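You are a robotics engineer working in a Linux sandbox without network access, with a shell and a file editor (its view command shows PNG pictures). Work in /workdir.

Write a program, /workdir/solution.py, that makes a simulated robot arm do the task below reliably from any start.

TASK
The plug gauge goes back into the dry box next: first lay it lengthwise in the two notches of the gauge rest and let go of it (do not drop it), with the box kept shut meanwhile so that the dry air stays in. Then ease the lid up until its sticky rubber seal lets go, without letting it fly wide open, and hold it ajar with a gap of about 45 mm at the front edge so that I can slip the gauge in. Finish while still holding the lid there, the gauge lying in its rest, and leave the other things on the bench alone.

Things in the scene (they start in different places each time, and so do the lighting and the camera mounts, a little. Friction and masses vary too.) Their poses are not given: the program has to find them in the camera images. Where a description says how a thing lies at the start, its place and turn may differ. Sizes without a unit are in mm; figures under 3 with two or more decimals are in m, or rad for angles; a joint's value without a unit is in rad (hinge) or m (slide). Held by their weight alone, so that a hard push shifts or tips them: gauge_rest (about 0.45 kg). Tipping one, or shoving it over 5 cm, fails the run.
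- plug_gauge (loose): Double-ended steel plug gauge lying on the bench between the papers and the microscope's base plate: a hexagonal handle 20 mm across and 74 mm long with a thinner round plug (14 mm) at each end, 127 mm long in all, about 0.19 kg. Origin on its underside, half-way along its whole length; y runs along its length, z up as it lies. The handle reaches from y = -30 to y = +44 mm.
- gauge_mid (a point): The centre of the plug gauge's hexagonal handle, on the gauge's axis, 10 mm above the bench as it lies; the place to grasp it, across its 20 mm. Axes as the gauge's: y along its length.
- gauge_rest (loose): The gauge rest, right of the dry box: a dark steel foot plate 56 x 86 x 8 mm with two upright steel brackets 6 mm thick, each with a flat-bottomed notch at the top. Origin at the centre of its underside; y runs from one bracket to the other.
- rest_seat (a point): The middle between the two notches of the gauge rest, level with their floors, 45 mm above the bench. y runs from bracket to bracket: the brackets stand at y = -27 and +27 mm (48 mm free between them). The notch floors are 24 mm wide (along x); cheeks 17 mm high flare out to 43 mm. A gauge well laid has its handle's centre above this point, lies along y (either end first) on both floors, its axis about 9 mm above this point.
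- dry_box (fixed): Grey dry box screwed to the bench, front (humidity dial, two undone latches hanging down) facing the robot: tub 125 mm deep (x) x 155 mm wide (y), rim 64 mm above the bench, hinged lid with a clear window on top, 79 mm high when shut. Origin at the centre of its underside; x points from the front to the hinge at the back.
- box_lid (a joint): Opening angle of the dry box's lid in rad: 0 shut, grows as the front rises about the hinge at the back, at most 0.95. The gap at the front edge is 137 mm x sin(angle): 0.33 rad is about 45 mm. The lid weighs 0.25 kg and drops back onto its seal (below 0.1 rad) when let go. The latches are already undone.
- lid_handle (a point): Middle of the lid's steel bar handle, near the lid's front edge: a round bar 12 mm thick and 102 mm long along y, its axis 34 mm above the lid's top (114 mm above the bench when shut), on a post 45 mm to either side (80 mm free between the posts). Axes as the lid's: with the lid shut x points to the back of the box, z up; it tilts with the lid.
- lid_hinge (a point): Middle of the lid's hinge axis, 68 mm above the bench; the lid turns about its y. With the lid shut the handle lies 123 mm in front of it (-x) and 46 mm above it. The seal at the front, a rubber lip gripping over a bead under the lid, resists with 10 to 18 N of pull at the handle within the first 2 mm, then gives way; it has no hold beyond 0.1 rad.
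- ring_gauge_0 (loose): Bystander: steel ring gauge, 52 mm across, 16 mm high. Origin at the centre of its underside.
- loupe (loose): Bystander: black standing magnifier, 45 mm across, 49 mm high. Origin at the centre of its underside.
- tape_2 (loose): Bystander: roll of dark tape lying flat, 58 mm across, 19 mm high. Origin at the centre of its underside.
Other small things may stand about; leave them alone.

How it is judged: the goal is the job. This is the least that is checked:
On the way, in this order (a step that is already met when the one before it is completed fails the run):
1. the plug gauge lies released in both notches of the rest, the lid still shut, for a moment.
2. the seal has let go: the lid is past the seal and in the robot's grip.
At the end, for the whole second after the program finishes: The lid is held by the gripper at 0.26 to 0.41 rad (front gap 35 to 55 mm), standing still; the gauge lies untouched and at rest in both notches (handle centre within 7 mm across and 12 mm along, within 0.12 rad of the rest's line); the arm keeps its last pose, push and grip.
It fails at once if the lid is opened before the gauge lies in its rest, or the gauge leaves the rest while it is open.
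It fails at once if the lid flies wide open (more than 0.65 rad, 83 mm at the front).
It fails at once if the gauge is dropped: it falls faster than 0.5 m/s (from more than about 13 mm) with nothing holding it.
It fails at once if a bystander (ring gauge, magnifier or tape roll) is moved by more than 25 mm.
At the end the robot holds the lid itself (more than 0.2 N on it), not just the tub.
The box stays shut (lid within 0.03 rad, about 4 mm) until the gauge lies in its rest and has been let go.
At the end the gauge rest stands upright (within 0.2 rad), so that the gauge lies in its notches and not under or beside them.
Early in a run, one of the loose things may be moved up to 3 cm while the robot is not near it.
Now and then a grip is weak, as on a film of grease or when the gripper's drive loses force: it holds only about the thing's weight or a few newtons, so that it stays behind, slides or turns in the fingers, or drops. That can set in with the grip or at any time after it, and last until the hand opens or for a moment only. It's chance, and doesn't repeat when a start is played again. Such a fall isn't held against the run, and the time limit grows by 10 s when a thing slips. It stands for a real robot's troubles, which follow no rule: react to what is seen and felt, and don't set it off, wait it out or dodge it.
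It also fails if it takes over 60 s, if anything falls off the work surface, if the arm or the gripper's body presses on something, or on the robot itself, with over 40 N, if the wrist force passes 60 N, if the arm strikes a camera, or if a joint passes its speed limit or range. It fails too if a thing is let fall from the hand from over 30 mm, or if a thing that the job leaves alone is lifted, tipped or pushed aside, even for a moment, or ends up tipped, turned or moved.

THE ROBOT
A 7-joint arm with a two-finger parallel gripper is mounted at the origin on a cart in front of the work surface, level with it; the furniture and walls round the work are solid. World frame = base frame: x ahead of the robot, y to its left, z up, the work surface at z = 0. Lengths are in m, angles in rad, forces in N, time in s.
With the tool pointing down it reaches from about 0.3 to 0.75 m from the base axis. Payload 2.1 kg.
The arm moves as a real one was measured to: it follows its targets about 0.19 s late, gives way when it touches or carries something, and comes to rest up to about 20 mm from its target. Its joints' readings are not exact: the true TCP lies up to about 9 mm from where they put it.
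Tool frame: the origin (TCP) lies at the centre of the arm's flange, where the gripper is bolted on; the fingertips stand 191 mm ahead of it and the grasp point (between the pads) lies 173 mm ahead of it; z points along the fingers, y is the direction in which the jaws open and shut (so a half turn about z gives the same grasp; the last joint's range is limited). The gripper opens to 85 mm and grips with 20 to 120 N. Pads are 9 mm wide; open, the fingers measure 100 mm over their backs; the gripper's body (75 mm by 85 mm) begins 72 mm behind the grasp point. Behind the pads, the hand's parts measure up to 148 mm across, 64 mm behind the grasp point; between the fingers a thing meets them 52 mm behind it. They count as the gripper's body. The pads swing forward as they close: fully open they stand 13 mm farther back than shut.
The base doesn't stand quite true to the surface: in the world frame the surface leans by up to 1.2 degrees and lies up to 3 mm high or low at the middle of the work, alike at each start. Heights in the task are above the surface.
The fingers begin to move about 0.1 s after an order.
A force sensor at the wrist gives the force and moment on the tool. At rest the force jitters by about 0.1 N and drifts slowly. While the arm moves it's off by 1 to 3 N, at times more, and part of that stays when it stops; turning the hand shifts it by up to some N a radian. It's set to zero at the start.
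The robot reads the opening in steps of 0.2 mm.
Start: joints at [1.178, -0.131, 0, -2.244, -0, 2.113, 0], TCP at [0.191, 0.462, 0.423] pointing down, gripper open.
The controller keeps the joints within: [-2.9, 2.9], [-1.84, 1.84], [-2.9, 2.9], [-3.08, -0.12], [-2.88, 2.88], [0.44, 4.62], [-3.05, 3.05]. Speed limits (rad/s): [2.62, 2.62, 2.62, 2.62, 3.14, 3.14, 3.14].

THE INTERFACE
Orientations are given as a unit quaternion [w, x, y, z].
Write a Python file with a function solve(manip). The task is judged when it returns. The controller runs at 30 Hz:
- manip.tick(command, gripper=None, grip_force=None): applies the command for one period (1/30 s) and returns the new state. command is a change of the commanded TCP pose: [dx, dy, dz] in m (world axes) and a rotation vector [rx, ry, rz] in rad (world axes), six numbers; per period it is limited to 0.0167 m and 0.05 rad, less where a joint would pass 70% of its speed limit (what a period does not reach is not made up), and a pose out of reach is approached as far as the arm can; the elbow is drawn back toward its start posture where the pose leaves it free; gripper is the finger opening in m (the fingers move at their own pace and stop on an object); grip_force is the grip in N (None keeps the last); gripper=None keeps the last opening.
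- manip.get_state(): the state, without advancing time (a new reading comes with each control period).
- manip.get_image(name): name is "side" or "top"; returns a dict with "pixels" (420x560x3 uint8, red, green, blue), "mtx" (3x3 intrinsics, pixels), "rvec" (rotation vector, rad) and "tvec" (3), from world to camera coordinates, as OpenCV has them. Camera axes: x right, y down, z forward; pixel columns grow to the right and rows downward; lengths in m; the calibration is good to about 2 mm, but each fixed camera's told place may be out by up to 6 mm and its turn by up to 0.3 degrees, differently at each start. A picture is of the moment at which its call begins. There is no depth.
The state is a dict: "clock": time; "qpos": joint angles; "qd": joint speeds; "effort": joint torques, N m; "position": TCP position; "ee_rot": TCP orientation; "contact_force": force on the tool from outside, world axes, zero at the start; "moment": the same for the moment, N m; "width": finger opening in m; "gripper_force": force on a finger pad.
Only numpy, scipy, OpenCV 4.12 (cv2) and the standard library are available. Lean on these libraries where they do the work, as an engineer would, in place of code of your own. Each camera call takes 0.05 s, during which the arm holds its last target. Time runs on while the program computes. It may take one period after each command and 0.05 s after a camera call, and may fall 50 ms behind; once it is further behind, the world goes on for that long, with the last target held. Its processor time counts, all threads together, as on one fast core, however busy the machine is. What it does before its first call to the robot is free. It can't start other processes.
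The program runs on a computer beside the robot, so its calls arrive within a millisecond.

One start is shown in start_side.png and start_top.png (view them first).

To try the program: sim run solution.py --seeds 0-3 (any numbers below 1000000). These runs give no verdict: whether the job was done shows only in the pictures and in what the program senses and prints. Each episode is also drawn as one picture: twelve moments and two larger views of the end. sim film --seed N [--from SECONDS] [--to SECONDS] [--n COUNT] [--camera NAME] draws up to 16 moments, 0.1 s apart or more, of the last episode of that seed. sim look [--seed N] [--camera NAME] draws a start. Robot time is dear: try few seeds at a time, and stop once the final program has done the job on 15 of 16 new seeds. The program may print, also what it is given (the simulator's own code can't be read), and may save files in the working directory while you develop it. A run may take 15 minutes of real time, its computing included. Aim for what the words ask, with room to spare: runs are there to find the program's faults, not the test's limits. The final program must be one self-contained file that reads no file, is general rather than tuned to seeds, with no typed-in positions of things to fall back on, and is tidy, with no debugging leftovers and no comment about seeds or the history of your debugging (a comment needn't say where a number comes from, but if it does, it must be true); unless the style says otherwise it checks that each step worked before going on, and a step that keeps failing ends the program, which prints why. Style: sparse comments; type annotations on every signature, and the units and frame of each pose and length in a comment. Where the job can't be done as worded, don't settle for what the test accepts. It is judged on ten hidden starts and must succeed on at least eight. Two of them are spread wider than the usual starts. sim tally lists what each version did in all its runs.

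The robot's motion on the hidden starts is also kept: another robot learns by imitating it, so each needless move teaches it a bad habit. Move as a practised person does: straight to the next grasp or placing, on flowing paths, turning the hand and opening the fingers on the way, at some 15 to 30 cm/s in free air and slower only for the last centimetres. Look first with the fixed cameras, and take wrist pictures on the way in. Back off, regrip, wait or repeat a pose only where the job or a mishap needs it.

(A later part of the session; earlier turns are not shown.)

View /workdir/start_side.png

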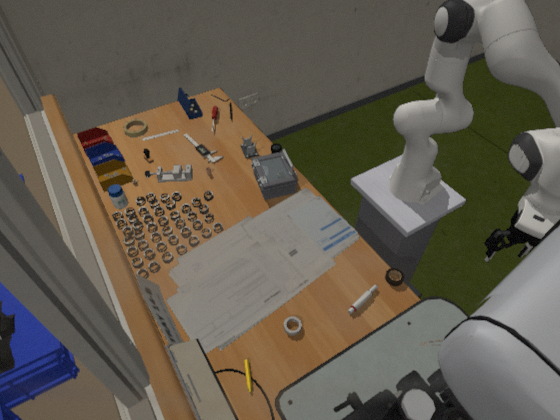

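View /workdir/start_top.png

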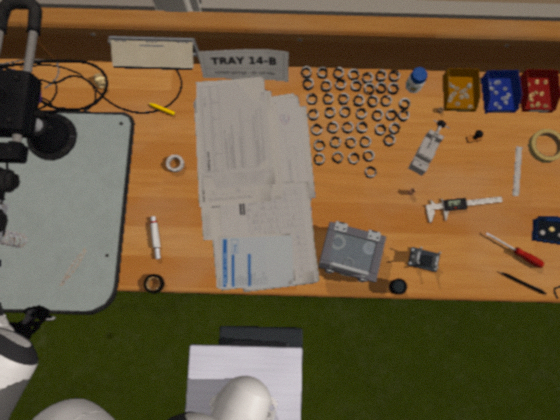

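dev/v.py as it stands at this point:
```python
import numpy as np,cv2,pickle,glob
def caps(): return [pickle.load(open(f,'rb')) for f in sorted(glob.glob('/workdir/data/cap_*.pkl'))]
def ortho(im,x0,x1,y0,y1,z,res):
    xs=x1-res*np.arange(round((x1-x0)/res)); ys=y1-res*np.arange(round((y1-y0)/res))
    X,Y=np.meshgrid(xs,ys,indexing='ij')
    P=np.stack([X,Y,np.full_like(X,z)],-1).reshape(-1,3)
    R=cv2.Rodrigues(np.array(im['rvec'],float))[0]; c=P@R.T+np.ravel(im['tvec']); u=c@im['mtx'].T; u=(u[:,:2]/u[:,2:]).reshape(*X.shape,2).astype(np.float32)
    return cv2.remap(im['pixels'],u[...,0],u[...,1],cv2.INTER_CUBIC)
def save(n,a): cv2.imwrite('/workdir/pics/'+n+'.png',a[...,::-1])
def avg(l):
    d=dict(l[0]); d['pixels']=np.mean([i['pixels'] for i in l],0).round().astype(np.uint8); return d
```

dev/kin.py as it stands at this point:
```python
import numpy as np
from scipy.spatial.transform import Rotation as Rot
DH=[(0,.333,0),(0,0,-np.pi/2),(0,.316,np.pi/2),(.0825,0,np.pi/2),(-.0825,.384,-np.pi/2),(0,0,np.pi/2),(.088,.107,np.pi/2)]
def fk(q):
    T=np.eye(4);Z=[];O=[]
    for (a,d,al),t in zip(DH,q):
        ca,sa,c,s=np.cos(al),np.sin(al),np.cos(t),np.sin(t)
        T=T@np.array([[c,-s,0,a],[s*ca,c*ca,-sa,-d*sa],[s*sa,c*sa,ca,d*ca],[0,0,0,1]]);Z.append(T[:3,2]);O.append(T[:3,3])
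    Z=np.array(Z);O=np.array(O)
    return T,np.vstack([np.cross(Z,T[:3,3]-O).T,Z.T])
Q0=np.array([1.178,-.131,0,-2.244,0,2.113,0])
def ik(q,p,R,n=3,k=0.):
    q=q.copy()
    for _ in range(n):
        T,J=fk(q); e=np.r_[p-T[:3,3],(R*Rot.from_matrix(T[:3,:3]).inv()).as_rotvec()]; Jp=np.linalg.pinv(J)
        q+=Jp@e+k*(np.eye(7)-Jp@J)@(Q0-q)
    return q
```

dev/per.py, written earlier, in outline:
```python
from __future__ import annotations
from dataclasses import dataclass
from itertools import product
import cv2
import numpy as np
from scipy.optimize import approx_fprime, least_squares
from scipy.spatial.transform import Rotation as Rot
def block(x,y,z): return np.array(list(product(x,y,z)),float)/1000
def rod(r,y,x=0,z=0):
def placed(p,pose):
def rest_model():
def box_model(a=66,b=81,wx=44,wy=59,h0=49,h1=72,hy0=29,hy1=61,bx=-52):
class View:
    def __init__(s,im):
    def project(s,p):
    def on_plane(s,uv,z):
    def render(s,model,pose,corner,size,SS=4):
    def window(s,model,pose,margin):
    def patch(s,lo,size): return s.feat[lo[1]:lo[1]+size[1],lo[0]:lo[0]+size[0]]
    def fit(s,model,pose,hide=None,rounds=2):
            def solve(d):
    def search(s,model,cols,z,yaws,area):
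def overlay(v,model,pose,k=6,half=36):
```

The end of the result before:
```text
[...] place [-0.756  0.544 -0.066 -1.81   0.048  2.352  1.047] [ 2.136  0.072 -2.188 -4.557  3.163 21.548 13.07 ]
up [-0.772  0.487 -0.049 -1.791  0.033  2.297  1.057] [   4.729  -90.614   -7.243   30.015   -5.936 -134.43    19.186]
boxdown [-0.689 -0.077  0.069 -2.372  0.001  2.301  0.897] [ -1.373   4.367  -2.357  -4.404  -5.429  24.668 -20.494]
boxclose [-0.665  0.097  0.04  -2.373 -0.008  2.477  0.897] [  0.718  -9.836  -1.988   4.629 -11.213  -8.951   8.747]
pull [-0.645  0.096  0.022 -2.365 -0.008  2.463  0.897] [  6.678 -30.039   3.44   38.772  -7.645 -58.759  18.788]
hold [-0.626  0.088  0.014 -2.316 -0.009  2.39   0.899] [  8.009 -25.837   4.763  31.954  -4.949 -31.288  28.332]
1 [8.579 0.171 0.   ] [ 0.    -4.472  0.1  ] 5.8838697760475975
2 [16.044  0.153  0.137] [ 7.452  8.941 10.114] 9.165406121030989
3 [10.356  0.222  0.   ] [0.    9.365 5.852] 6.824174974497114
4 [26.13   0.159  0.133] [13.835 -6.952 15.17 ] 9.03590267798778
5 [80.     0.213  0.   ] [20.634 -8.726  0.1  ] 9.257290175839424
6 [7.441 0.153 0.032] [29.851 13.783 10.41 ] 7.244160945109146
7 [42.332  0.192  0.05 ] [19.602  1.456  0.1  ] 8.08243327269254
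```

```bash
cd /workdir/dev; cat > g.py <<'E'
from v import *
from kin import *
from scipy.optimize import least_squares
from scipy.signal import savgol_filter
np.set_printoptions(precision=3,suppress=True,linewidth=220)
log,ims=pickle.load(open(sorted(glob.glob('../data/run_*'))[0],'rb'))
t=np.array([l['clock'] for l in log]);Q=np.array([l['qpos'] for l in log]);QD=np.array([l['qd'] for l in log])
free=np.array([l['tag'] in('approach','carry1','carry2','carry3','carry4','up','tobox','boxdown') or (l['tag']=='lift' and l['clock']>8) for l in log])
load=np.array([l['tag'][:4] in('lift','carr') for l in log])
CP=[];CR=[]
for l in log:
    R=Rot.from_rotvec(l['b'][3:])*Rot.from_euler('z',l['ref'][3])*Rot.from_euler('x',np.pi); CP.append(l['ref'][:3]+l['b'][:3]-R.apply([0,0,.173]));CR.append(R)
CP=np.array(CP);CR=Rot.concatenate(CR)
from scipy.spatial.transform import Slerp
QDD=np.gradient(savgol_filter(QD,5,2,axis=0),t,axis=0)
Js=np.array([fk(q)[1] for q in Q]);RM=Rot.from_quat([l['ee_rot'] for l in log],scalar_first=True);PM=np.array([l['position'] for l in log])
print(np.std(QD[-30:],0))
for d in(0,.02,.04,.06,.08,.1):
    tc=np.clip(t-d,t[0],t[-1]); cp=np.array([np.interp(tc,t,CP[:,k]) for k in range(3)]).T; cr=Slerp(t,CR)(tc)
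    dq=np.array([ik(Q[i],cp[i],cr[i],2)-Q[i] for i in range(len(t))])
    for j in(1,3,5,6):
        m=free&(abs(QD[:,j])>.02)
        A=np.c_[QD[:,j],np.sign(QD[:,j]),QDD[:,j],np.ones(len(t)),load][m]; x=np.linalg.lstsq(A,dq[m,j],rcond=None)[0]
        print(d,j+1,x*1e3,np.std(A@x-dq[m,j])*1e3)
    E=np.c_[cp-PM,(cr*RM.inv()).as_rotvec()]
    V=np.einsum('nij,nj->ni',Js,QD);Ac=np.einsum('nij,nj->ni',Js,QDD)
    for k in range(6):
        m=free&(abs(V[:,k])>.01)
        A=np.c_[V[:,k],np.sign(V[:,k]),Ac[:,k],np.ones(len(t)),load][m]; x=np.linalg.lstsq(A,E[m,k],rcond=None)[0]
        print('   cart',k,x*1e3,np.std(A@x-E[m,k])*1e3)
E
python3 g.py
```

```text
[0.001 0.    0.001 0.    0.001 0.001 0.001]
0 2 [238.672  11.545  25.737  -7.307  -2.782] 13.803630370896034
0 4 [256.669  11.938  22.989   2.534   8.389] 14.31335117864733
0 6 [163.79   27.004  17.316  -7.487  -8.342] 8.533146402725457
0 7 [216.466  15.969  10.266  -2.166   6.901] 8.811399594979738
   cart 0 [237.912  -1.998  17.828  -2.981   1.737] 7.39950431919159
   cart 1 [189.378   2.405  21.173   2.684  -2.696] 2.8772385837029884
   cart 2 [178.23    2.894  22.214   2.667   5.698] 3.3558784335462852
   cart 3 [-55.995   9.401  19.912  -2.541  -3.462] 11.684194434706674
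   cart 4 [122.028   1.551  16.204  -3.205   0.129] 9.138660940380959
   cart 5 [195.435   1.354  12.87   17.647 -33.84 ] 5.831708608993393
0.02 2 [224.118  10.795  22.255  -7.5    -2.861] 12.963097638155006
0.02 4 [240.507  11.561  19.098   2.938   7.364] 13.686423913532533
0.02 6 [150.14   26.461  14.634  -7.848  -7.736] 8.373096319778726
0.02 7 [196.275  16.027   6.811  -2.05    6.989] 8.398323485590332
   cart 0 [219.261  -1.95   15.116  -3.001   2.099] 7.332817699274706
   cart 1 [171.778   2.222  17.762   2.743  -2.525] 2.796595213011127
   cart 2 [165.871   2.666  19.553   2.81    5.586] 2.973248243427959
   cart 3 [-53.006   9.233  19.323  -2.523  -3.429] 11.533445001488149
   cart 4 [120.675   1.523  15.465  -3.222   0.233] 8.985358732450324
   cart 5 [177.057   0.901   9.29   17.268 -32.984] 5.893236419661099
0.04 2 [209.192  10.084  18.88   -7.662  -2.926] 12.236099293547623
0.04 4 [224.039  11.195  15.355   3.352   6.419] 13.180139949006655
0.04 6 [135.933  25.956  12.032  -8.178  -7.195] 8.274116943807721
0.04 7 [175.945  16.101   3.546  -1.933   7.084] 8.01243636210222
   cart 0 [200.43   -1.897  12.54   -3.019   2.445] 7.273500442902867
   cart 1 [153.945   2.057  14.53    2.797  -2.368] 2.753360315531699
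   cart 2 [153.005   2.449  16.952   2.941   5.488] 2.6531936439329162
   cart 3 [-50.402   9.065  18.755  -2.505  -3.394] 11.387751322609676
   cart 4 [118.917   1.494  14.747  -3.238   0.338] 8.83749399786111
   cart 5 [158.447   0.491   5.914  16.899 -32.209] 6.0309730606765175
0.06 2 [193.462   9.457  15.699  -7.814  -2.981] 11.645548135951001
0.06 4 [206.868  10.874  11.888   3.696   5.623] 12.81014148688028
0.06 6 [120.677  25.503   9.574  -8.406  -6.794] 8.218537615093252
0.06 7 [155.312  16.195   0.659  -1.802   7.197] 7.660801109124957
   cart 0 [181.242  -1.833  10.233  -3.034   2.76 ] 7.21494906773317
   cart 1 [135.643   1.93   11.658   2.842  -2.239] 2.7357913005780663
   cart 2 [139.122   2.255  14.469   3.049   5.418] 2.4092495723075706
   cart 3 [-48.567   8.897  18.226  -2.489  -3.358] 11.247354152146903
   cart 4 [116.356   1.465  14.071  -3.255   0.443] 8.695613990558423
   cart 5 [139.373   0.167   2.944  16.551 -31.595] 6.205509909052334
0.08 2 [177.002   8.905  12.756  -7.958  -3.029] 11.176681451118299
0.08 4 [189.065  10.594   8.726   3.971   4.966] 12.553624028963288
0.08 6 [104.473  25.097   7.314  -8.542  -6.523] 8.190379922478842
0.08 7 [134.447  16.302  -1.832  -1.659   7.321] 7.336781332140172
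   cart 0 [161.741  -1.758   8.214  -3.048   3.044] 7.1554031826381745
   cart 1 [116.965   1.832   9.168   2.877  -2.128] 2.7341749534470305
   cart 2 [124.264   2.089  12.162   3.137   5.372] 2.2378160084372967
   cart 3 [-47.37    8.726  17.75   -2.475  -3.32 ] 11.112272520568299
   cart 4 [113.135   1.433  13.451  -3.273   0.551] 8.559809449555022
   cart 5 [119.914  -0.086   0.4    16.223 -31.116] 6.394063701593643
0.1 2 [160.221   8.386   9.941  -8.067  -3.068] 10.793160756681157
0.1 4 [170.997  10.325   5.734   4.262   4.381] 12.372618683551279
0.1 6 [87.777 24.724  5.162 -8.654 -6.311] 8.190397882419761
0.1 7 [113.479  16.419  -4.123  -1.516   7.452] 7.028935647494384
   cart 0 [142.083  -1.679   6.339  -3.062   3.312] 7.099514836993427
   cart 1 [98.099  1.749  6.869  2.906 -2.025] 2.7489074858276106
   cart 2 [108.918   1.936   9.942   3.215   5.34 ] 2.131594900075722
   cart 3 [-46.493   8.554  17.298  -2.462  -3.281] 10.9825971215307
   cart 4 [109.581   1.399  12.86   -3.292   0.659] 8.430047579307999
   cart 5 [100.263  -0.302  -1.932  15.904 -30.705] 6.603898373833632
```

```bash
cd /workdir/dev; cat > h.py <<'E'
from v import *
from per import *
log,ims=pickle.load(open(sorted(glob.glob('../data/run_*'))[0],'rb'))
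def hand():
    def link(a,b,r,w): return np.vstack([block((p[0]-r,p[0]+r),(-w,w),(p[1]-r,p[1]+r)) for p in(a,b)])
    m=[(0,block((-40,40),(-33,33),(75,135)))]
    for s in(-1,1):
        m+=[(0,link((31*s,90),(58*s,74),6,11)),(0,link((58*s,74),(36*s,33),6,11)),(0,link((13*s,84),(18*s,26),5,18)),(0,link((36*s,33),(18*s,22),6,11)),(1,block((10*s,17*s),(-4.5,4.5),(-17,20)))]
    return m
T=[]
for tag,n,st,im in ims[2:]:
    if n=='side' and tag in('lift','carry1','carry2','carry3','carry4','place'):
        v=View(im); R=Rot.from_quat(st['ee_rot'],scalar_first=True); p=st['position']+R.apply([0,0,.173]); x=R.apply([1,0,0])
        pose=np.r_[p,np.arctan2(x[1],x[0])+np.pi/2]; v.rgb=255*(v.rgb/255)**.6/1.4
        T.append(overlay(v,hand(),pose,8,32))
        T.append(overlay(v,[(0,hand()[0][1]*0+[0,0,.05])],pose,8,32))
save('a',np.vstack([np.hstack(T[0:6:2]),np.hstack(T[1:6:2]),np.hstack(T[6::2])]))
E
python3 h.py
```

View /workdir/pics/a.png

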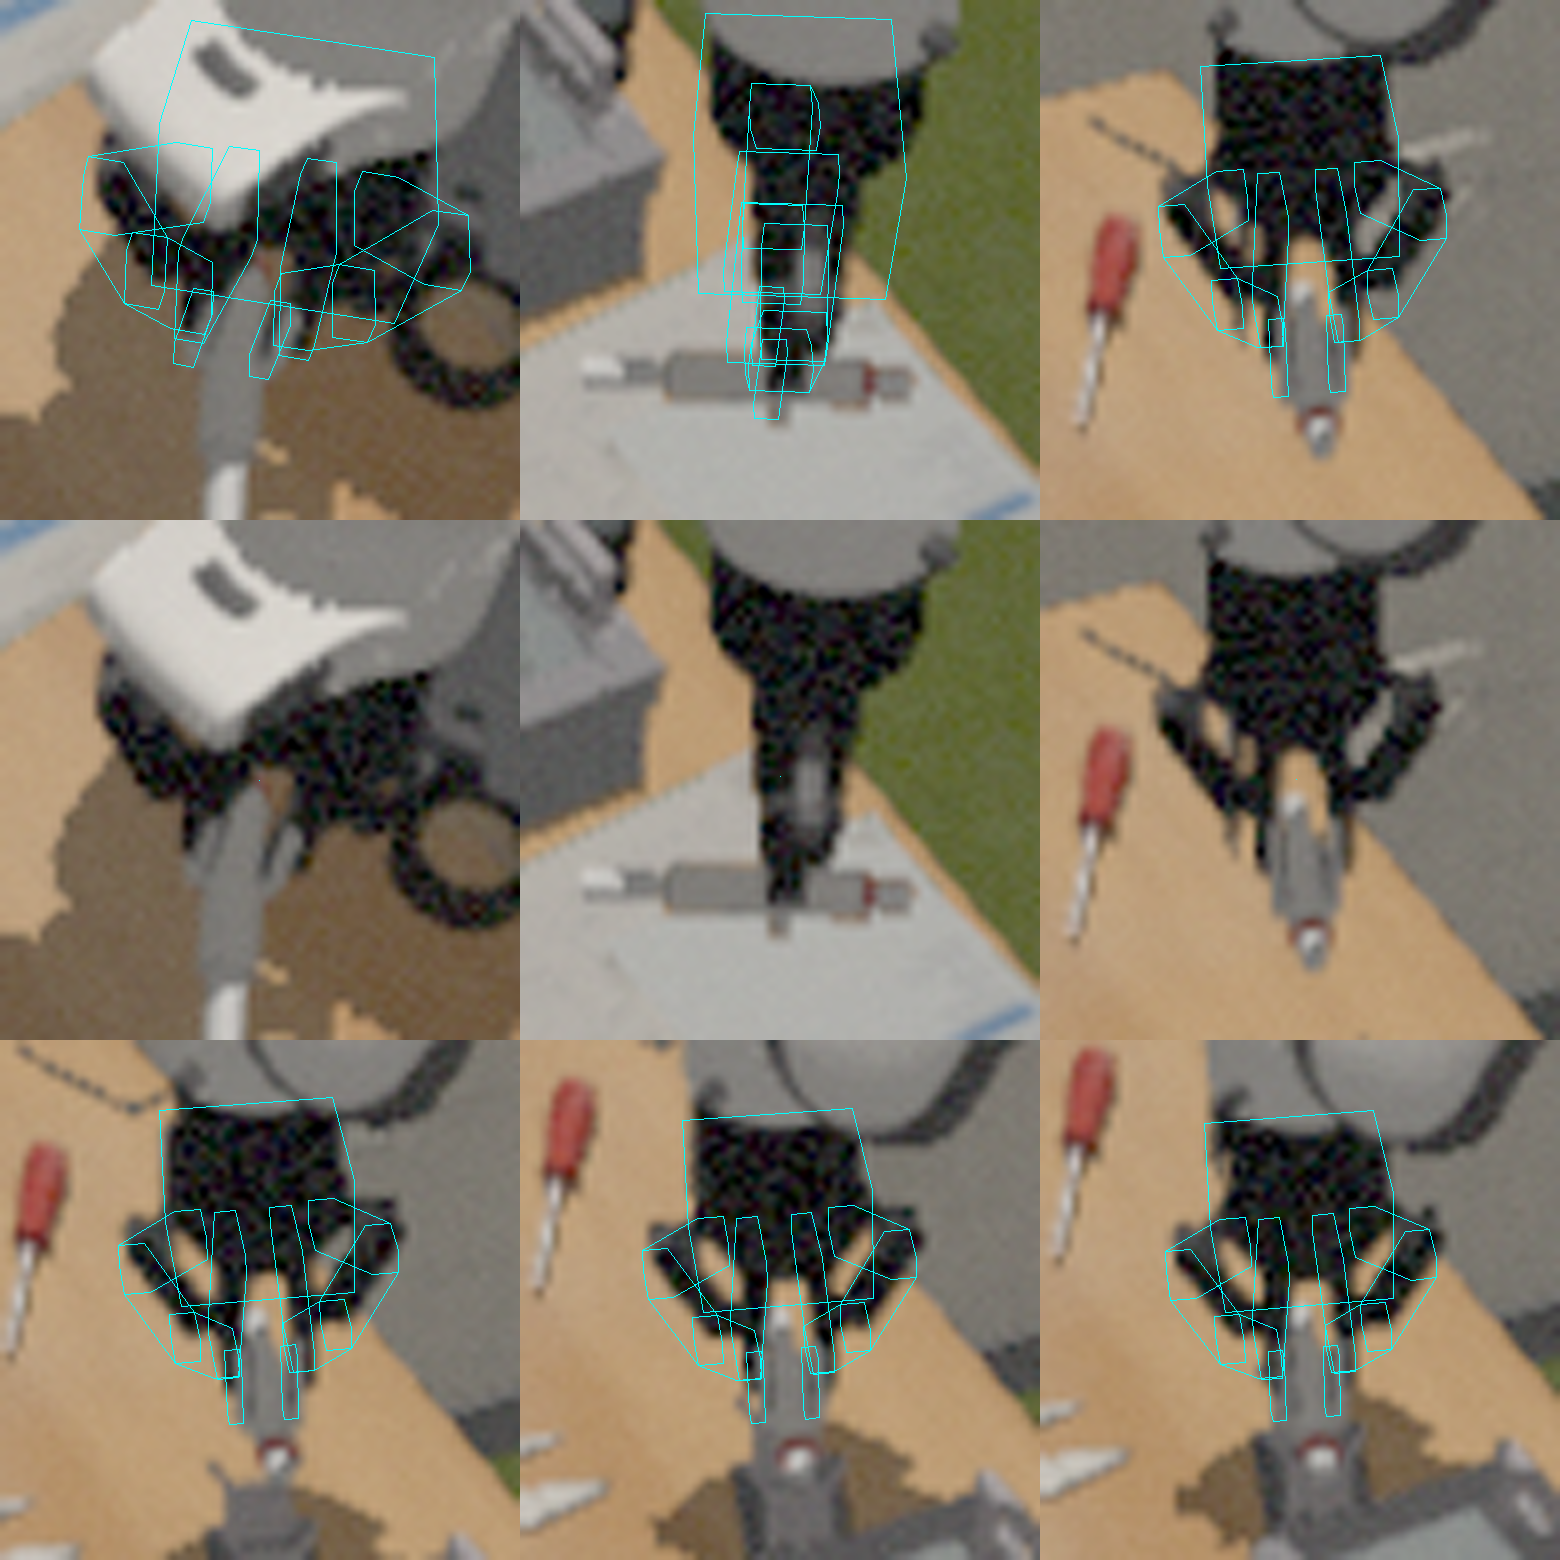

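```bash
cd /workdir/dev; cat > p1.py <<'E'
"""Lay the plug gauge in its rest, then hold the dry box's lid ajar.

Lengths are in m and angles in rad, in the world frame, unless a comment says otherwise.
"""
from __future__ import annotations

from collections.abc import Callable, Iterator, Sequence
from itertools import product
from typing import Any

import cv2
import numpy as np
from scipy.interpolate import BSpline
from scipy.optimize import approx_fprime, least_squares
from scipy.spatial.transform import Rotation

cv2.setNumThreads(1)

Array = np.ndarray
Pose = np.ndarray  # x, y, z in m, then turns about z, y', x'' in rad; world frame
Model = list[tuple[int, Array]]  # convex parts in drawing order: colour index, corners in m
X, Y, Z, YAW, TILT, PITCH = np.eye(6)  # unit steps of a Pose


class Failure(Exception):
    """A step that cannot be made to work."""


def turn_of(pose: Pose) -> Rotation:
    return Rotation.from_euler("ZYX", pose[3:])


def offset(pose: Pose, step: Sequence[float]) -> Pose:
    """The pose shifted by a step (m, the pose's own frame)."""
    return np.r_[pose[:3] + turn_of(pose).apply(step), pose[3:]]


def swung(pose: Pose, hinge: Pose, angle: float) -> Pose:
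    """A pose lined up with the hinge, turned by an angle (rad) about the hinge's y."""
    turn = Rotation.from_rotvec(angle * turn_of(hinge).apply([0, 1, 0]))
    return np.r_[hinge[:3] + turn.apply(pose[:3] - hinge[:3]), pose[3:]] + angle * TILT


def nearest_half_turn(yaw: float, to: float) -> float:
    return to + (yaw - to + np.pi / 2) % np.pi - np.pi / 2


# ---------------------------------------------------------------- shapes

def block(x: Sequence[float], y: Sequence[float], z: Sequence[float]) -> Array:
    """Corners (m) of a cuboid given by its extents (mm, the thing's frame)."""
    return np.array(list(product(x, y, z))) / 1000


def rod(radius: float, y: Sequence[float], x: float = 0, z: float = 0) -> Array:
    """Corners (m) of a round bar along y (arguments in mm, the thing's frame)."""
    turns = np.arange(8) * np.pi / 4
    return np.array([(x + radius * np.cos(t), end, z + radius * np.sin(t))
                     for end in y for t in turns]) / 1000


def link(a: Sequence[float], b: Sequence[float], thick: float, wide: float) -> Array:
    """Corners (m) of a finger link between two x, z points (arguments in mm, hand frame)."""
    return np.vstack([rod(thick / 2, (-wide / 2, wide / 2), *end) for end in (a, b)])


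def posed(model: Model, pose: Pose) -> Model:
    """The model carried from its own frame into the world frame."""
    turn = turn_of(pose).as_matrix()
    return [(colour, corners @ turn.T + pose[:3]) for colour, corners in model]


# Gauge frame: origin at the handle's centre, y towards the red ring.
RING_Y = 0.039
GAUGE = [(0, rod(7, (-70.5, 56.5))), (0, rod(10, (-37, 37))), (1, rod(10, (37, 41)))]

# Rest and box frames: origin at the centre of the underside.
SEATED = (0, 0, 0.054)  # centre of a gauge well laid, rest frame
REST = [(0, block((-28, 28), (-43, 43), (0, 8)))]
for _y in ((-30, -24), (24, 30)):
    REST += [(1, block((-17, 17), _y, (8, 45))), (2, block((-12, 12), _y, (45,)))]
    REST += [(1, np.vstack([block((12 * s, 17 * s), _y, (45,)),
                            block((21.5 * s, 25 * s), _y, (62,))])) for s in (-1, 1)]

LID_TOP = 0.079  # above the bench
HANDLE = (-0.054, 0, 0.114)  # box frame
HINGE = (0.069, 0, 0.068)  # box frame
TUB = [(0, block((-62.5, 62.5), (-77.5, 77.5), (4, 65)))]
LID = [(0, block((-65, 65), (-81, 81), (65, 79))), (1, block((-65, 65), (-81, 81), (79,))),
       (2, block((-43, 43), (-59, 59), (79,))), (3, block((47, 68), (31, 64), (80,))),
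       (3, block((47, 68), (-64, -31), (80,))), (4, rod(6, (-51, 51), -54, 114))]
BOX = TUB + LID

# Hand frame: origin at the grasp point, x along the jaws' travel, z up towards the wrist.
def hand_model(p=(36,31,104,58,88,36,47,12,14,18,40,10,36,22,30,90,21)):
    m = [(0, np.vstack([block((-p[0], p[0]), (-p[15]*0-20, 20), (p[15], 150))]))]
    for s in (-1, 1):
        m += [(0, link((p[1] * s, p[2]), (p[3] * s, p[4]), p[7], p[13])), (0, link((p[3] * s, p[4]), (p[5] * s, p[6]), p[8], p[13])),
              (0, link((13 * s, p[2]-6), (p[9] * s, p[10]), p[11], p[12])), (0, link((p[5] * s, p[6]), (p[16] * s, p[14]), p[7], p[13]))]
    return m
HAND = hand_model()
FINGERS = [(1, block((9 * s, 17 * s), (-5, 5), (-18, 35))) for s in (-1, 1)]

# Rough looks (woodiness, log brightness) of the bench and of each colour index.
BOX_LOOK = np.array([[0.9, 0.2], [0, -0.2], [0, 0], [0, 0], [0, 0.3], [0, 0.2]])
REST_LOOK = np.array([[1, 0.5], [0, -0.2], [0, 0], [0, 0.5]])


# ---------------------------------------------------------------- vision

class View:
    """One picture with its calibration; a pixel is (column, row)."""

    def __init__(self, image: dict[str, Any]) -> None:
        turn = cv2.Rodrigues(np.asarray(image["rvec"], float))[0]
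        self.camera = image["mtx"] @ np.c_[turn, np.ravel(image["tvec"])]
        self.eye = -turn.T @ np.ravel(image["tvec"])  # m, world frame
        self.rgb = image["pixels"].astype(np.float32)

    def project(self, points: Array) -> Array:
        """Pixels of points (m, world frame)."""
        rays = points @ self.camera[:, :3].T + self.camera[:, 3]
        return rays[..., :2] / rays[..., 2:]

    def on_plane(self, pixels: Array, z: float) -> Array:
        """Points (m, world frame) at height z (m) that are seen at the pixels."""
        rays = np.insert(pixels, 2, 1, axis=-1) @ np.linalg.inv(self.camera[:, :3]).T
        return self.eye + rays * (z - self.eye[2]) / rays[..., 2:]

    def window(self, model: Model, margin: int) -> tuple[Array, Array]:
        """Corner and size (pixels) of the part of the picture round a posed model."""
        pixels = self.project(np.vstack([corners for _, corners in model]))
        limit = np.array(self.rgb.shape[1::-1])
        low = np.clip(pixels.min(0) - margin, 0, limit - 8).astype(int)
        return low, np.clip(pixels.max(0) + margin + 1, low + 8, limit).astype(int) - low

    def features(self, low: Array, size: Array) -> Array:
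        """Woodiness, log brightness and redness of each pixel in a window."""
        r, g, b = cv2.split(self.rgb[low[1]:low[1] + size[1], low[0]:low[0] + size[0]])
        total = r + g + b + 60
        return cv2.merge([3.3 * (r - b) / total, 0.8 * np.log(total), 3.3 * (r - 2 * g + b) / total])

    def draw(self, model: Model, low: Array, size: Array) -> Array:
        """Share of each pixel in a window that goes to the background and to each colour."""
        fine = 4
        labels = np.zeros(size[::-1] * fine, np.uint8)
        for colour, corners in model:
            pixels = ((self.project(corners) - low + 0.5) * fine - 0.5) * 16
            cv2.fillConvexPoly(labels, cv2.convexHull(pixels.astype(np.int32)), colour + 1, shift=4)
        shares = [cv2.resize(cv2.compare(labels, k, cv2.CMP_EQ), size, interpolation=cv2.INTER_AREA)
                  for k in range(max(colour for colour, _ in model) + 2)]
        return cv2.GaussianBlur(cv2.merge(shares).astype(np.float32) / 255, (5, 5), 0.7)


class Patch:
    """The pixels round a posed model, to be explained by drawings with freely chosen colours."""

    def __init__(self, view: View, model: Model, hidden_by: Model | None = None) -> None:
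        self.view = view
        self.low, self.size = view.window(model, 7)
        features = view.features(self.low, self.size)
        inside = (view.draw(model, self.low, self.size)[..., 0] < 0.5).astype(np.uint8)
        self.mask = cv2.dilate(inside, np.ones((7, 7))) > 0
        if hidden_by:
            self.mask &= view.draw(hidden_by, self.low, self.size)[..., 0] > 0.97
        around = 1.0 - cv2.dilate(inside, np.ones((5, 5)))[..., None].astype(np.float32) + 1e-4
        self.backdrop = (cv2.GaussianBlur(features * around, (0, 0), 2.5)
                         / cv2.GaussianBlur(around, (0, 0), 2.5)[..., None])[self.mask]
        self.seen = features[self.mask]

    def misfit(self, model: Model) -> Array:
        shares = self.view.draw(model, self.low, self.size)[self.mask].astype(float)
        wanted = self.seen - shares[:, :1] * self.backdrop
        colours = np.linalg.solve(shares.T @ shares + 1e-3 * np.eye(shares.shape[1]), shares.T @ wanted)
        return (shares @ colours - wanted).ravel()

    def quality(self, model: Model) -> float:
        """Share of the patch's variance that the posed model explains."""
        if len(self.seen) < 30:
            return 0.0
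        return 1 - np.sum(self.misfit(model) ** 2) / np.sum((self.seen - self.seen.mean(0)) ** 2)


def fit(view: View, model: Model, pose: Pose, steps: Sequence[Pose] = (X / 1000, Y / 1000, YAW / 50),
        hidden_by: Model | None = None, rounds: int = 2) -> tuple[Pose, float]:
    """Refine a pose along the given steps (each worth about 1 mm); returns it and its quality."""
    for _ in range(rounds):
        patch = Patch(view, posed(model, pose), hidden_by)
        if len(patch.seen) < 30:
            return pose, 0.0

        def misfit(amounts: Array) -> Array:
            return patch.misfit(posed(model, pose + amounts @ steps))

        def slopes(amounts: Array) -> Array:
            return approx_fprime(amounts, misfit, 0.8)

        pose = pose + least_squares(misfit, np.zeros(len(steps)), slopes, loss="soft_l1", f_scale=0.15,
                                    x_scale=4.0, xtol=0.05, ftol=3e-3, max_nfev=6).x @ steps
    return pose, patch.quality(posed(model, pose))


def search(view: View, model: Model, look: Array, middle: Pose, reach: Sequence[float],
           turns: Array) -> Pose:
    """Best template match within a reach (m, world x and y) and turns (rad) of a pose."""
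    area = [(0, middle[:3] + 1000 * block((-reach[0], reach[0]), (-reach[1], reach[1]), (0,)))]
    low, size = view.window(area, max(view.window(posed(model, middle), 6)[1]) * 2 // 3)
    features = np.ascontiguousarray(view.features(low, size)[..., :2])
    best, found = -1.0, middle
    for turn in turns:
        pose = middle + turn * YAW
        drawn = posed(model, pose)
        corner, extent = view.window(drawn, 3)
        template = (view.draw(drawn, corner, extent) @ look).astype(np.float32)
        _, score, _, at = cv2.minMaxLoc(cv2.matchTemplate(features, template, cv2.TM_CCOEFF_NORMED))
        if score > best:
            pixel = view.project(pose[:3]) - corner + low + at
            best, found = score, np.r_[view.on_plane(pixel, pose[2]), pose[3:]]
    return found


def gauge_candidates(view: View, z: float) -> list[Pose]:
    """Poses at axis height z (m) where a red spot lies on a bright bar, best first."""
    r, g, b = cv2.split(cv2.GaussianBlur(view.rgb, (0, 0), 0.7))
    red = (r - 2 * g + b) / cv2.blur(r + g + b + 60, (7, 7))
    red -= cv2.blur(red, (9, 9))
    pixels = np.argwhere((red == cv2.dilate(red, np.ones((7, 7)))) & (red > 0.015))[:, ::-1]
    spots = view.on_plane(pixels.astype(float), z + 0.003)
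    strength = red[pixels[:, 1], pixels[:, 0]] * (spots[:, 0] > 0.25) * (np.hypot(*spots.T[:2]) < 0.85)
    keep = np.argsort(-strength)[:60]
    spots, strength = spots[keep], strength[keep]

    yaws = np.arange(120) * np.pi / 60
    along = np.c_[-np.sin(yaws), np.cos(yaws), 0 * yaws]
    across = np.cross(along, [0, 0, 1])
    stations = np.r_[np.arange(-0.1, -0.005, 0.008), 0.01]  # m from the ring, gauge frame
    probes = (spots[:, None, None, None] + along[:, None, None] * stations[:, None, None]
              + across[:, None, None] * np.array([[0], [-0.017], [0.017]]))
    seen = cv2.remap(np.log(b + 10), view.project(probes).astype(np.float32).reshape(len(spots), -1, 2),
                     None, cv2.INTER_LINEAR).reshape(probes.shape[:-1])
    ridge = np.clip(seen[..., 0] - seen[..., 1:].max(-1), -0.3, 0.3)
    score = ((ridge.mean(-1) - 0.5 * ridge.std(-1)) + 0.03 * (seen[..., 0] - seen[..., 1:].mean(-1)).mean(-1)) * np.minimum(strength, 0.06)[:, None]
    DBG.append(np.sort(score.max(1))[::-1][:3]*1000)
    return [np.r_[(spots[i] - RING_Y * along[score[i].argmax()])[:2], z, yaws[score[i].argmax()], 0, 0]
            for i in np.argsort(-score.max(1))[:3]]
DBG=[]
E
cat > ov.py <<'E'
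import numpy as np,cv2
def overlay(v,model,k=6,half=36,c=None,g=.7):
    if c is None:c=v.project(np.vstack([p for _,p in model])).mean(0)
    c=np.round(c).astype(int)
    a=cv2.getRectSubPix(np.clip(255*(v.rgb/255)**g,0,255).astype(np.uint8),(2*half+1,2*half+1),tuple(map(float,c)))
    a=cv2.resize(a,None,fx=k,fy=k,interpolation=cv2.INTER_CUBIC)
    for _,p in model:
        uv=(v.project(p)-c+half+.5)*k-.5
        cv2.polylines(a,[cv2.convexHull(uv.round().astype(np.int32))],True,(0,255,255),1)
    return a
def tile(T,n):
    T=list(T)
    while len(T)%n:T.append(T[0]*0)
    return np.vstack([np.hstack(T[i:i+n]) for i in range(0,len(T),n)])
E
cat > c.py <<'E'
from v import *
from p1 import *
from ov import *
import time
np.set_printoptions(precision=1,suppress=True,linewidth=250)
C=caps(); T=[];E=[];N=[]
for d in C:
  R=[]
  for k in range(2):
    v=View(d['top'][k]); w=View(d['side'][k]); t=time.time()
    b=search(v,BOX,BOX_LOOK,.5*X-.1*Y,(.2,.5),np.arange(-.8,.81,.1)); t1=time.time()
    b,q=fit(v,BOX,b);t2=time.time()
    b2,q2=fit(w,BOX,b,rounds=3)
    r=search(v,REST,REST_LOOK,b*(X+Y)-.25*Y,(.17,.13),np.arange(-1.5,1.6,.15));t3=time.time()
    r,qr=fit(v,REST,r);t4=time.time()
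    r2,qr2=fit(w,REST,r+(b2-b)*(X+Y),(X/1000,Y/1000),posed(BOX,b2))
    t5=time.time();g=gauge_candidates(v,.01)[0];t6=time.time();g,qg=fit(v,GAUGE,g);t7=time.time(); h,qh=fit(w,GAUGE,gauge_candidates(w,.01)[0])
    ix=[0,1,3]
    R.append(np.r_[b[ix],b2[ix],r[ix],r2[ix],g[ix],h[ix]]*1e3)
  print(b[ix]*1e3,(b2-b)[ix]*1e3,r[ix]*1e3,(r2-r)[:2]*1e3,g[ix]*1e3,(h-g)[ix]*1e3,np.array([q,q2,qr,qr2,qg,qh])*100,DBG[-2],DBG[-1])
  E.append(np.r_[(b2-b)[ix],(r2-r-b2+b)[:2],(h-g)[ix],(h-g-b2+b)[:2]]*1e3);N.append(R[0]-R[1])
print(np.mean(E,0),np.std(E,0));print(np.std(N,0)/1.41);print(np.array([t1-t,t2-t1,t4-t3,t6-t5,t7-t6])*1e3)
E
python3 c.py
```

```text
[ 427.1 -239.8  229.8] [ 3.2 -9.7  9.8] [ 400.  -461.5  -80.6] [ 3.2 -9.7] [529.1 227.1 361.5] [  3.6 -10.3   4.6] [85.1 79.1 89.2 86.2 91.3 81. ] [19.6  3.2  2.4] [14.7 12.3 10.5]
[ 453.2 -372.3 -247.3] [-1.2  9.3 22.5] [ 454.3 -548.8  223.7] [-2.1 11.8] [ 513.9  209.5 4560.8] [-8.7  3.8 14.9] [91.  80.3 91.7 90.4 87.3 86.3] [19.6  1.9  1.8] [19.1  6.5  5.3]
[ 491.3 -281.  -203.7] [ 8.3 12.3  6.1] [ 502.9 -462.3 -417.5] [ 9.9 17.1] [ 586.4  316.9 4714.8] [0.8 2.9 2.9] [87.5 77.8 88.  90.2 79.2 80.2] [19.9  1.5  1.2] [19.4  3.   2.3]
[ 461.4 -292.6   44.5] [ -1.2   4.3 -10.3] [ 447.3 -476.7 -312.8] [-1.6  4.1] [ 445.5  268.8 2478.1] [-2.2  0.4  1.4] [90.  77.6 88.5 91.9 93.2 78.6] [17.2  3.   1.9] [19.1  3.4  2.7]
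[ 471.3 -293.3 -106.7] [ 3.9 -0.7 -3.1] [ 403.1 -508.5 -434.7] [6.3 1.8] [ 417.   224.5 1453. ] [-2.6 -2.   9.3] [90.3 81.6 87.5 86.5 94.6 73.2] [19.4  2.8  2.4] [17.4  3.9  1.5]
[ 485.4 -294.5 -212.7] [10.6  0.1 10.1] [ 448.5 -493.7 -290.4] [13.2  2.1] [ 617.2  256.4 1219.7] [ 3.9 -1.  15.7] [90.1 89.3 87.4 92.1 93.4 86.2] [19.8  2.2  1.2] [19.3  2.8  2.5]
[ 509.  -269.7  -56. ] [-0.7 10.6  1.8] [ 529.8 -455.4 -145.1] [ 0.6 13. ] [ 472.9  210.2 4205.5] [1.4 7.2 2.8] [85.3 80.7 89.1 86.4 91.5 86.5] [17.5  1.1  0.6] [19.1  6.2  2.9]
[ 493.3 -322.  -134.6] [ 1.   2.8 -0.9] [ 458.  -533.5  315.2] [0.  3.3] [ 266.2 -268.  4965.7] [  334.6   520.2 -2268.1] [89.8 87.1 89.5 85.  67.2 81.9] [5.6 0.9 0.8] [18.3  4.5  4.1]
[ 405.  -275.7  146.1] [ -4.8 -10.    4.7] [ 431.8 -501.5 -121.7] [-3.5 -9.6] [ 479.1  237.1 3322.9] [-4.4 -9.9 12.6] [86.4 84.3 86.4 89.  91.2 78.7] [19.5  4.9  3.2] [19.1 17.5 16. ]
[ 475.4 -267.7  133.2] [-0.7  7.9  9.3] [ 451.8 -445.   385.3] [ 3.4 12.5] [ 513.9  240.9 4394.4] [-7.8  2.1 11.8] [84.3 86.9 90.  88.1 89.6 85.7] [19.6  3.1  1.2] [19.1  1.3  1. ]
[ 486.3 -308.9 -176.4] [3.1 6.8 7.6] [ 442.9 -496.7  317.2] [3.5 8.6] [446.8 218.  453.6] [-2.2  2.2 12.8] [91.2 86.5 91.1 91.6 93.  75.3] [14.6  2.5  1.1] [19.1  2.3  1.7]
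[ 437.3 -327.3 -228.2] [16.1 -2.1  9.6] [ 423.5 -514.8 -334.3] [18.6 -2. ] [ 475.   190.1 2091.6] [12.2 -3.3 -1.4] [91.  84.3 88.  92.3 91.2 87.5] [19.6  5.2  5. ] [16.2  2.4  1.6]
[   3.1    2.6    5.6    1.2    1.8   27.4   42.7 -181.7   24.3   40.1] [  5.7   7.1   7.9   1.5   1.6  92.8 144.1 629.1  93.3 144. ]
[  0.    0.    0.7   0.1   0.3   2.6   0.    0.1   8.7   0.3   0.5   8.7  80.6 160.6 956.9   0.1   0.1   1.1]
[779.9 312.8 100.8 111.8  72.8]
```

```bash
cd /workdir/dev; cat > i.py <<'E'
from v import *
from p1 import *
from ov import *
C=caps()
for i,d in enumerate(C):
  h,_=fit(View(d['side'][0]),GAUGE,gauge_candidates(View(d['side'][0]),.01)[0])
  o=[]
  for n in('top','side'):
   for k in range(3):
    view=View(d[n][k]);g,_=fit(view,GAUGE,h,rounds=3)
    r, gg, b = cv2.split(cv2.GaussianBlur(view.rgb, (0, 0), 0.7))
    red = (r - 2 * gg + b) / cv2.blur(r + gg + b + 60, (7, 7))
    red -= cv2.blur(red, (9, 9))
    u=view.project(offset(g,(0,.039,.003))[:3]).round().astype(int); val=red[u[1]-2:u[1]+3,u[0]-2:u[0]+3].max()
    pixels = np.argwhere((red == cv2.dilate(red, np.ones((7, 7)))) & (red > val))[:, ::-1]
    s=view.on_plane(pixels.astype(float),0); o.append('%.3f/%d'%(val,np.sum((s[:,0]>.25)&(np.hypot(*s.T[:2])<.85))))
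  print(i,o)
E
python3 i.py
cat > j.py <<'E'
from v import *
from p1 import *
from ov import *
np.set_printoptions(precision=1,suppress=True,linewidth=250)
log,ims=pickle.load(open(sorted(glob.glob('../data/run_*'))[0],'rb'))
FLIP=Rotation.from_euler('ZX',[-np.pi/2,np.pi])
F={}
for tag,n,st,im in ims[2:]:
    if n=='side':
        R=Rotation.from_quat(st['ee_rot'],scalar_first=True); F[tag]=(View(im),np.r_[st['position']+R.apply([0,0,.173]),(R*FLIP.inv()).as_euler('ZYX')])
w=View(ims[0][3]);v=View(ims[1][3])
b,_=fit(w,BOX,np.array([.46,-.29,0,.04,0,0]),rounds=3); r,_=fit(w,REST,np.array([.446,-.473,0,-.313,0,0]),(X/1000,Y/1000),posed(BOX,b));print('rest',r*1e3)
for tag in('boxdown','boxclose','hold'):
    g,q=fit(F[tag][0],GAUGE,offset(r,SEATED),rounds=3);print(tag,g*1e3,q)
print('hand at place',F['open'][1]*1e3,F['place'][1]*1e3)
D=np.r_[offset(g,(0,.006,0))[:2]-F['place'][1][:2],-.0045,0,0,0];print(D*1e3)
p0=np.array((36,31,104,58,88,36,47,12,14,18,40,10,36,22,30,90,21),float)
tags=('carry1','carry2','carry3','carry4','place'); p=p0
def full(p): return FINGERS+hand_model(p)
CAP=[(0,block((-70,70),(-50,50),(165,250)))]
for it in range(3):
    PT=[Patch(F[t][0],posed(full(p),F[t][1]+D),posed(CAP,F[t][1]+D)) for t in tags]
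    f=lambda p:np.r_[np.concatenate([P.misfit(posed(full(p),F[t][1]+D)) for P,t in zip(PT,tags)]),(p-p0)*.05]
    p=least_squares(f,p,lambda p:approx_fprime(p,f,1.5),x_scale=3,max_nfev=10,loss='soft_l1',f_scale=.3).x;print(p)
T=[]
for t in tags+('lift',):
    h,q=fit(F[t][0],full(p),F[t][1]-.0045*Z,(X/1000,Y/1000),posed(CAP,F[t][1]));print(t,(h-F[t][1])*1e3,q)
    T.append(overlay(F[t][0],posed(full(p),h),8,32))
save('a',tile(T,3))
E
python3 j.py
```

View /workdir/pics/a.png

```text
0 ['0.059/57', '0.060/51', '0.057/58', '0.094/0', '0.098/0', '0.091/1']
1 ['0.059/60', '0.060/56', '0.057/61', '0.092/1', '0.095/0', '0.088/1']
2 ['0.063/52', '0.063/50', '0.066/51', '0.096/0', '0.092/0', '0.099/0']
3 ['0.063/48', '0.054/52', '0.052/55', '0.068/5', '0.065/8', '0.066/5']
4 ['0.060/56', '0.067/53', '0.066/55', '0.060/17', '0.055/30', '0.058/28']
5 ['0.070/50', '0.071/57', '0.070/53', '0.061/1', '0.065/1', '0.062/2']
6 ['0.051/57', '0.054/53', '0.058/50', '0.063/9', '0.068/5', '0.068/7']
7 ['0.045/52', '0.043/66', '0.047/62', '0.056/7', '0.057/7', '0.056/6']
8 ['0.081/49', '0.079/49', '0.081/52', '0.079/0', '0.078/0', '0.081/0']
9 ['0.062/58', '0.061/55', '0.057/56', '0.063/5', '0.063/5', '0.061/6']
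10 ['0.041/57', '0.045/51', '0.045/55', '0.073/0', '0.072/0', '0.078/0']
11 ['0.079/24', '0.080/30', '0.081/30', '0.052/2', '0.052/3', '0.050/4']
rest [ 445.5 -472.7    0.  -313.     0.     0. ]
boxdown [ 440.  -480.6   54.  -323.3    0.     0. ] 0.7175722100480008
boxclose [ 440.1 -481.3   54.  -327.1    0.     0. ] 0.7237518555014578
hold [ 439.8 -481.3   54.  -322.3    0.     0. ] 0.7283731216790461
hand at place [ 447.3 -476.7   67.1 -323.7   -3.7   -2.6] [ 447.4 -476.3   67.5 -323.9   -2.6   -2.4]
[-5.7  0.7 -4.5  0.   0.   0. ]
[ 31.5  13.8 126.7  58.7  88.9  34.9  49.7   6.3   9.7  16.9  41.4   8.5  26.5  15.3  41.1  90.2  13.3]
[ 30.8  32.8 110.4  58.7  88.4  33.8  48.2   4.1   9.4  17.2  41.8   9.2  24.8  16.9  45.5  89.   12.5]
[ 30.8  32.8 110.4  58.7  88.4  33.8  48.2   4.1   9.4  17.2  41.8   9.2  24.8  16.9  45.5  89.   12.5]
carry1 [-6.2 -0.1 -4.5  0.   0.   0. ] 0.6935910638910322
carry2 [-3.3 -0.3 -4.5  0.   0.   0. ] 0.7271284200543993
carry3 [-3.8 -0.4 -4.5  0.   0.   0. ] 0.7570108699426478
carry4 [-4.1 -0.5 -4.5  0.   0.   0. ] 0.7366228203113281
place [-4.3 -0.5 -4.5  0.   0.   0. ] 0.7242374553060471
lift [-4.1  0.8 -4.5  0.   0.   0. ] 0.603133380833607
```

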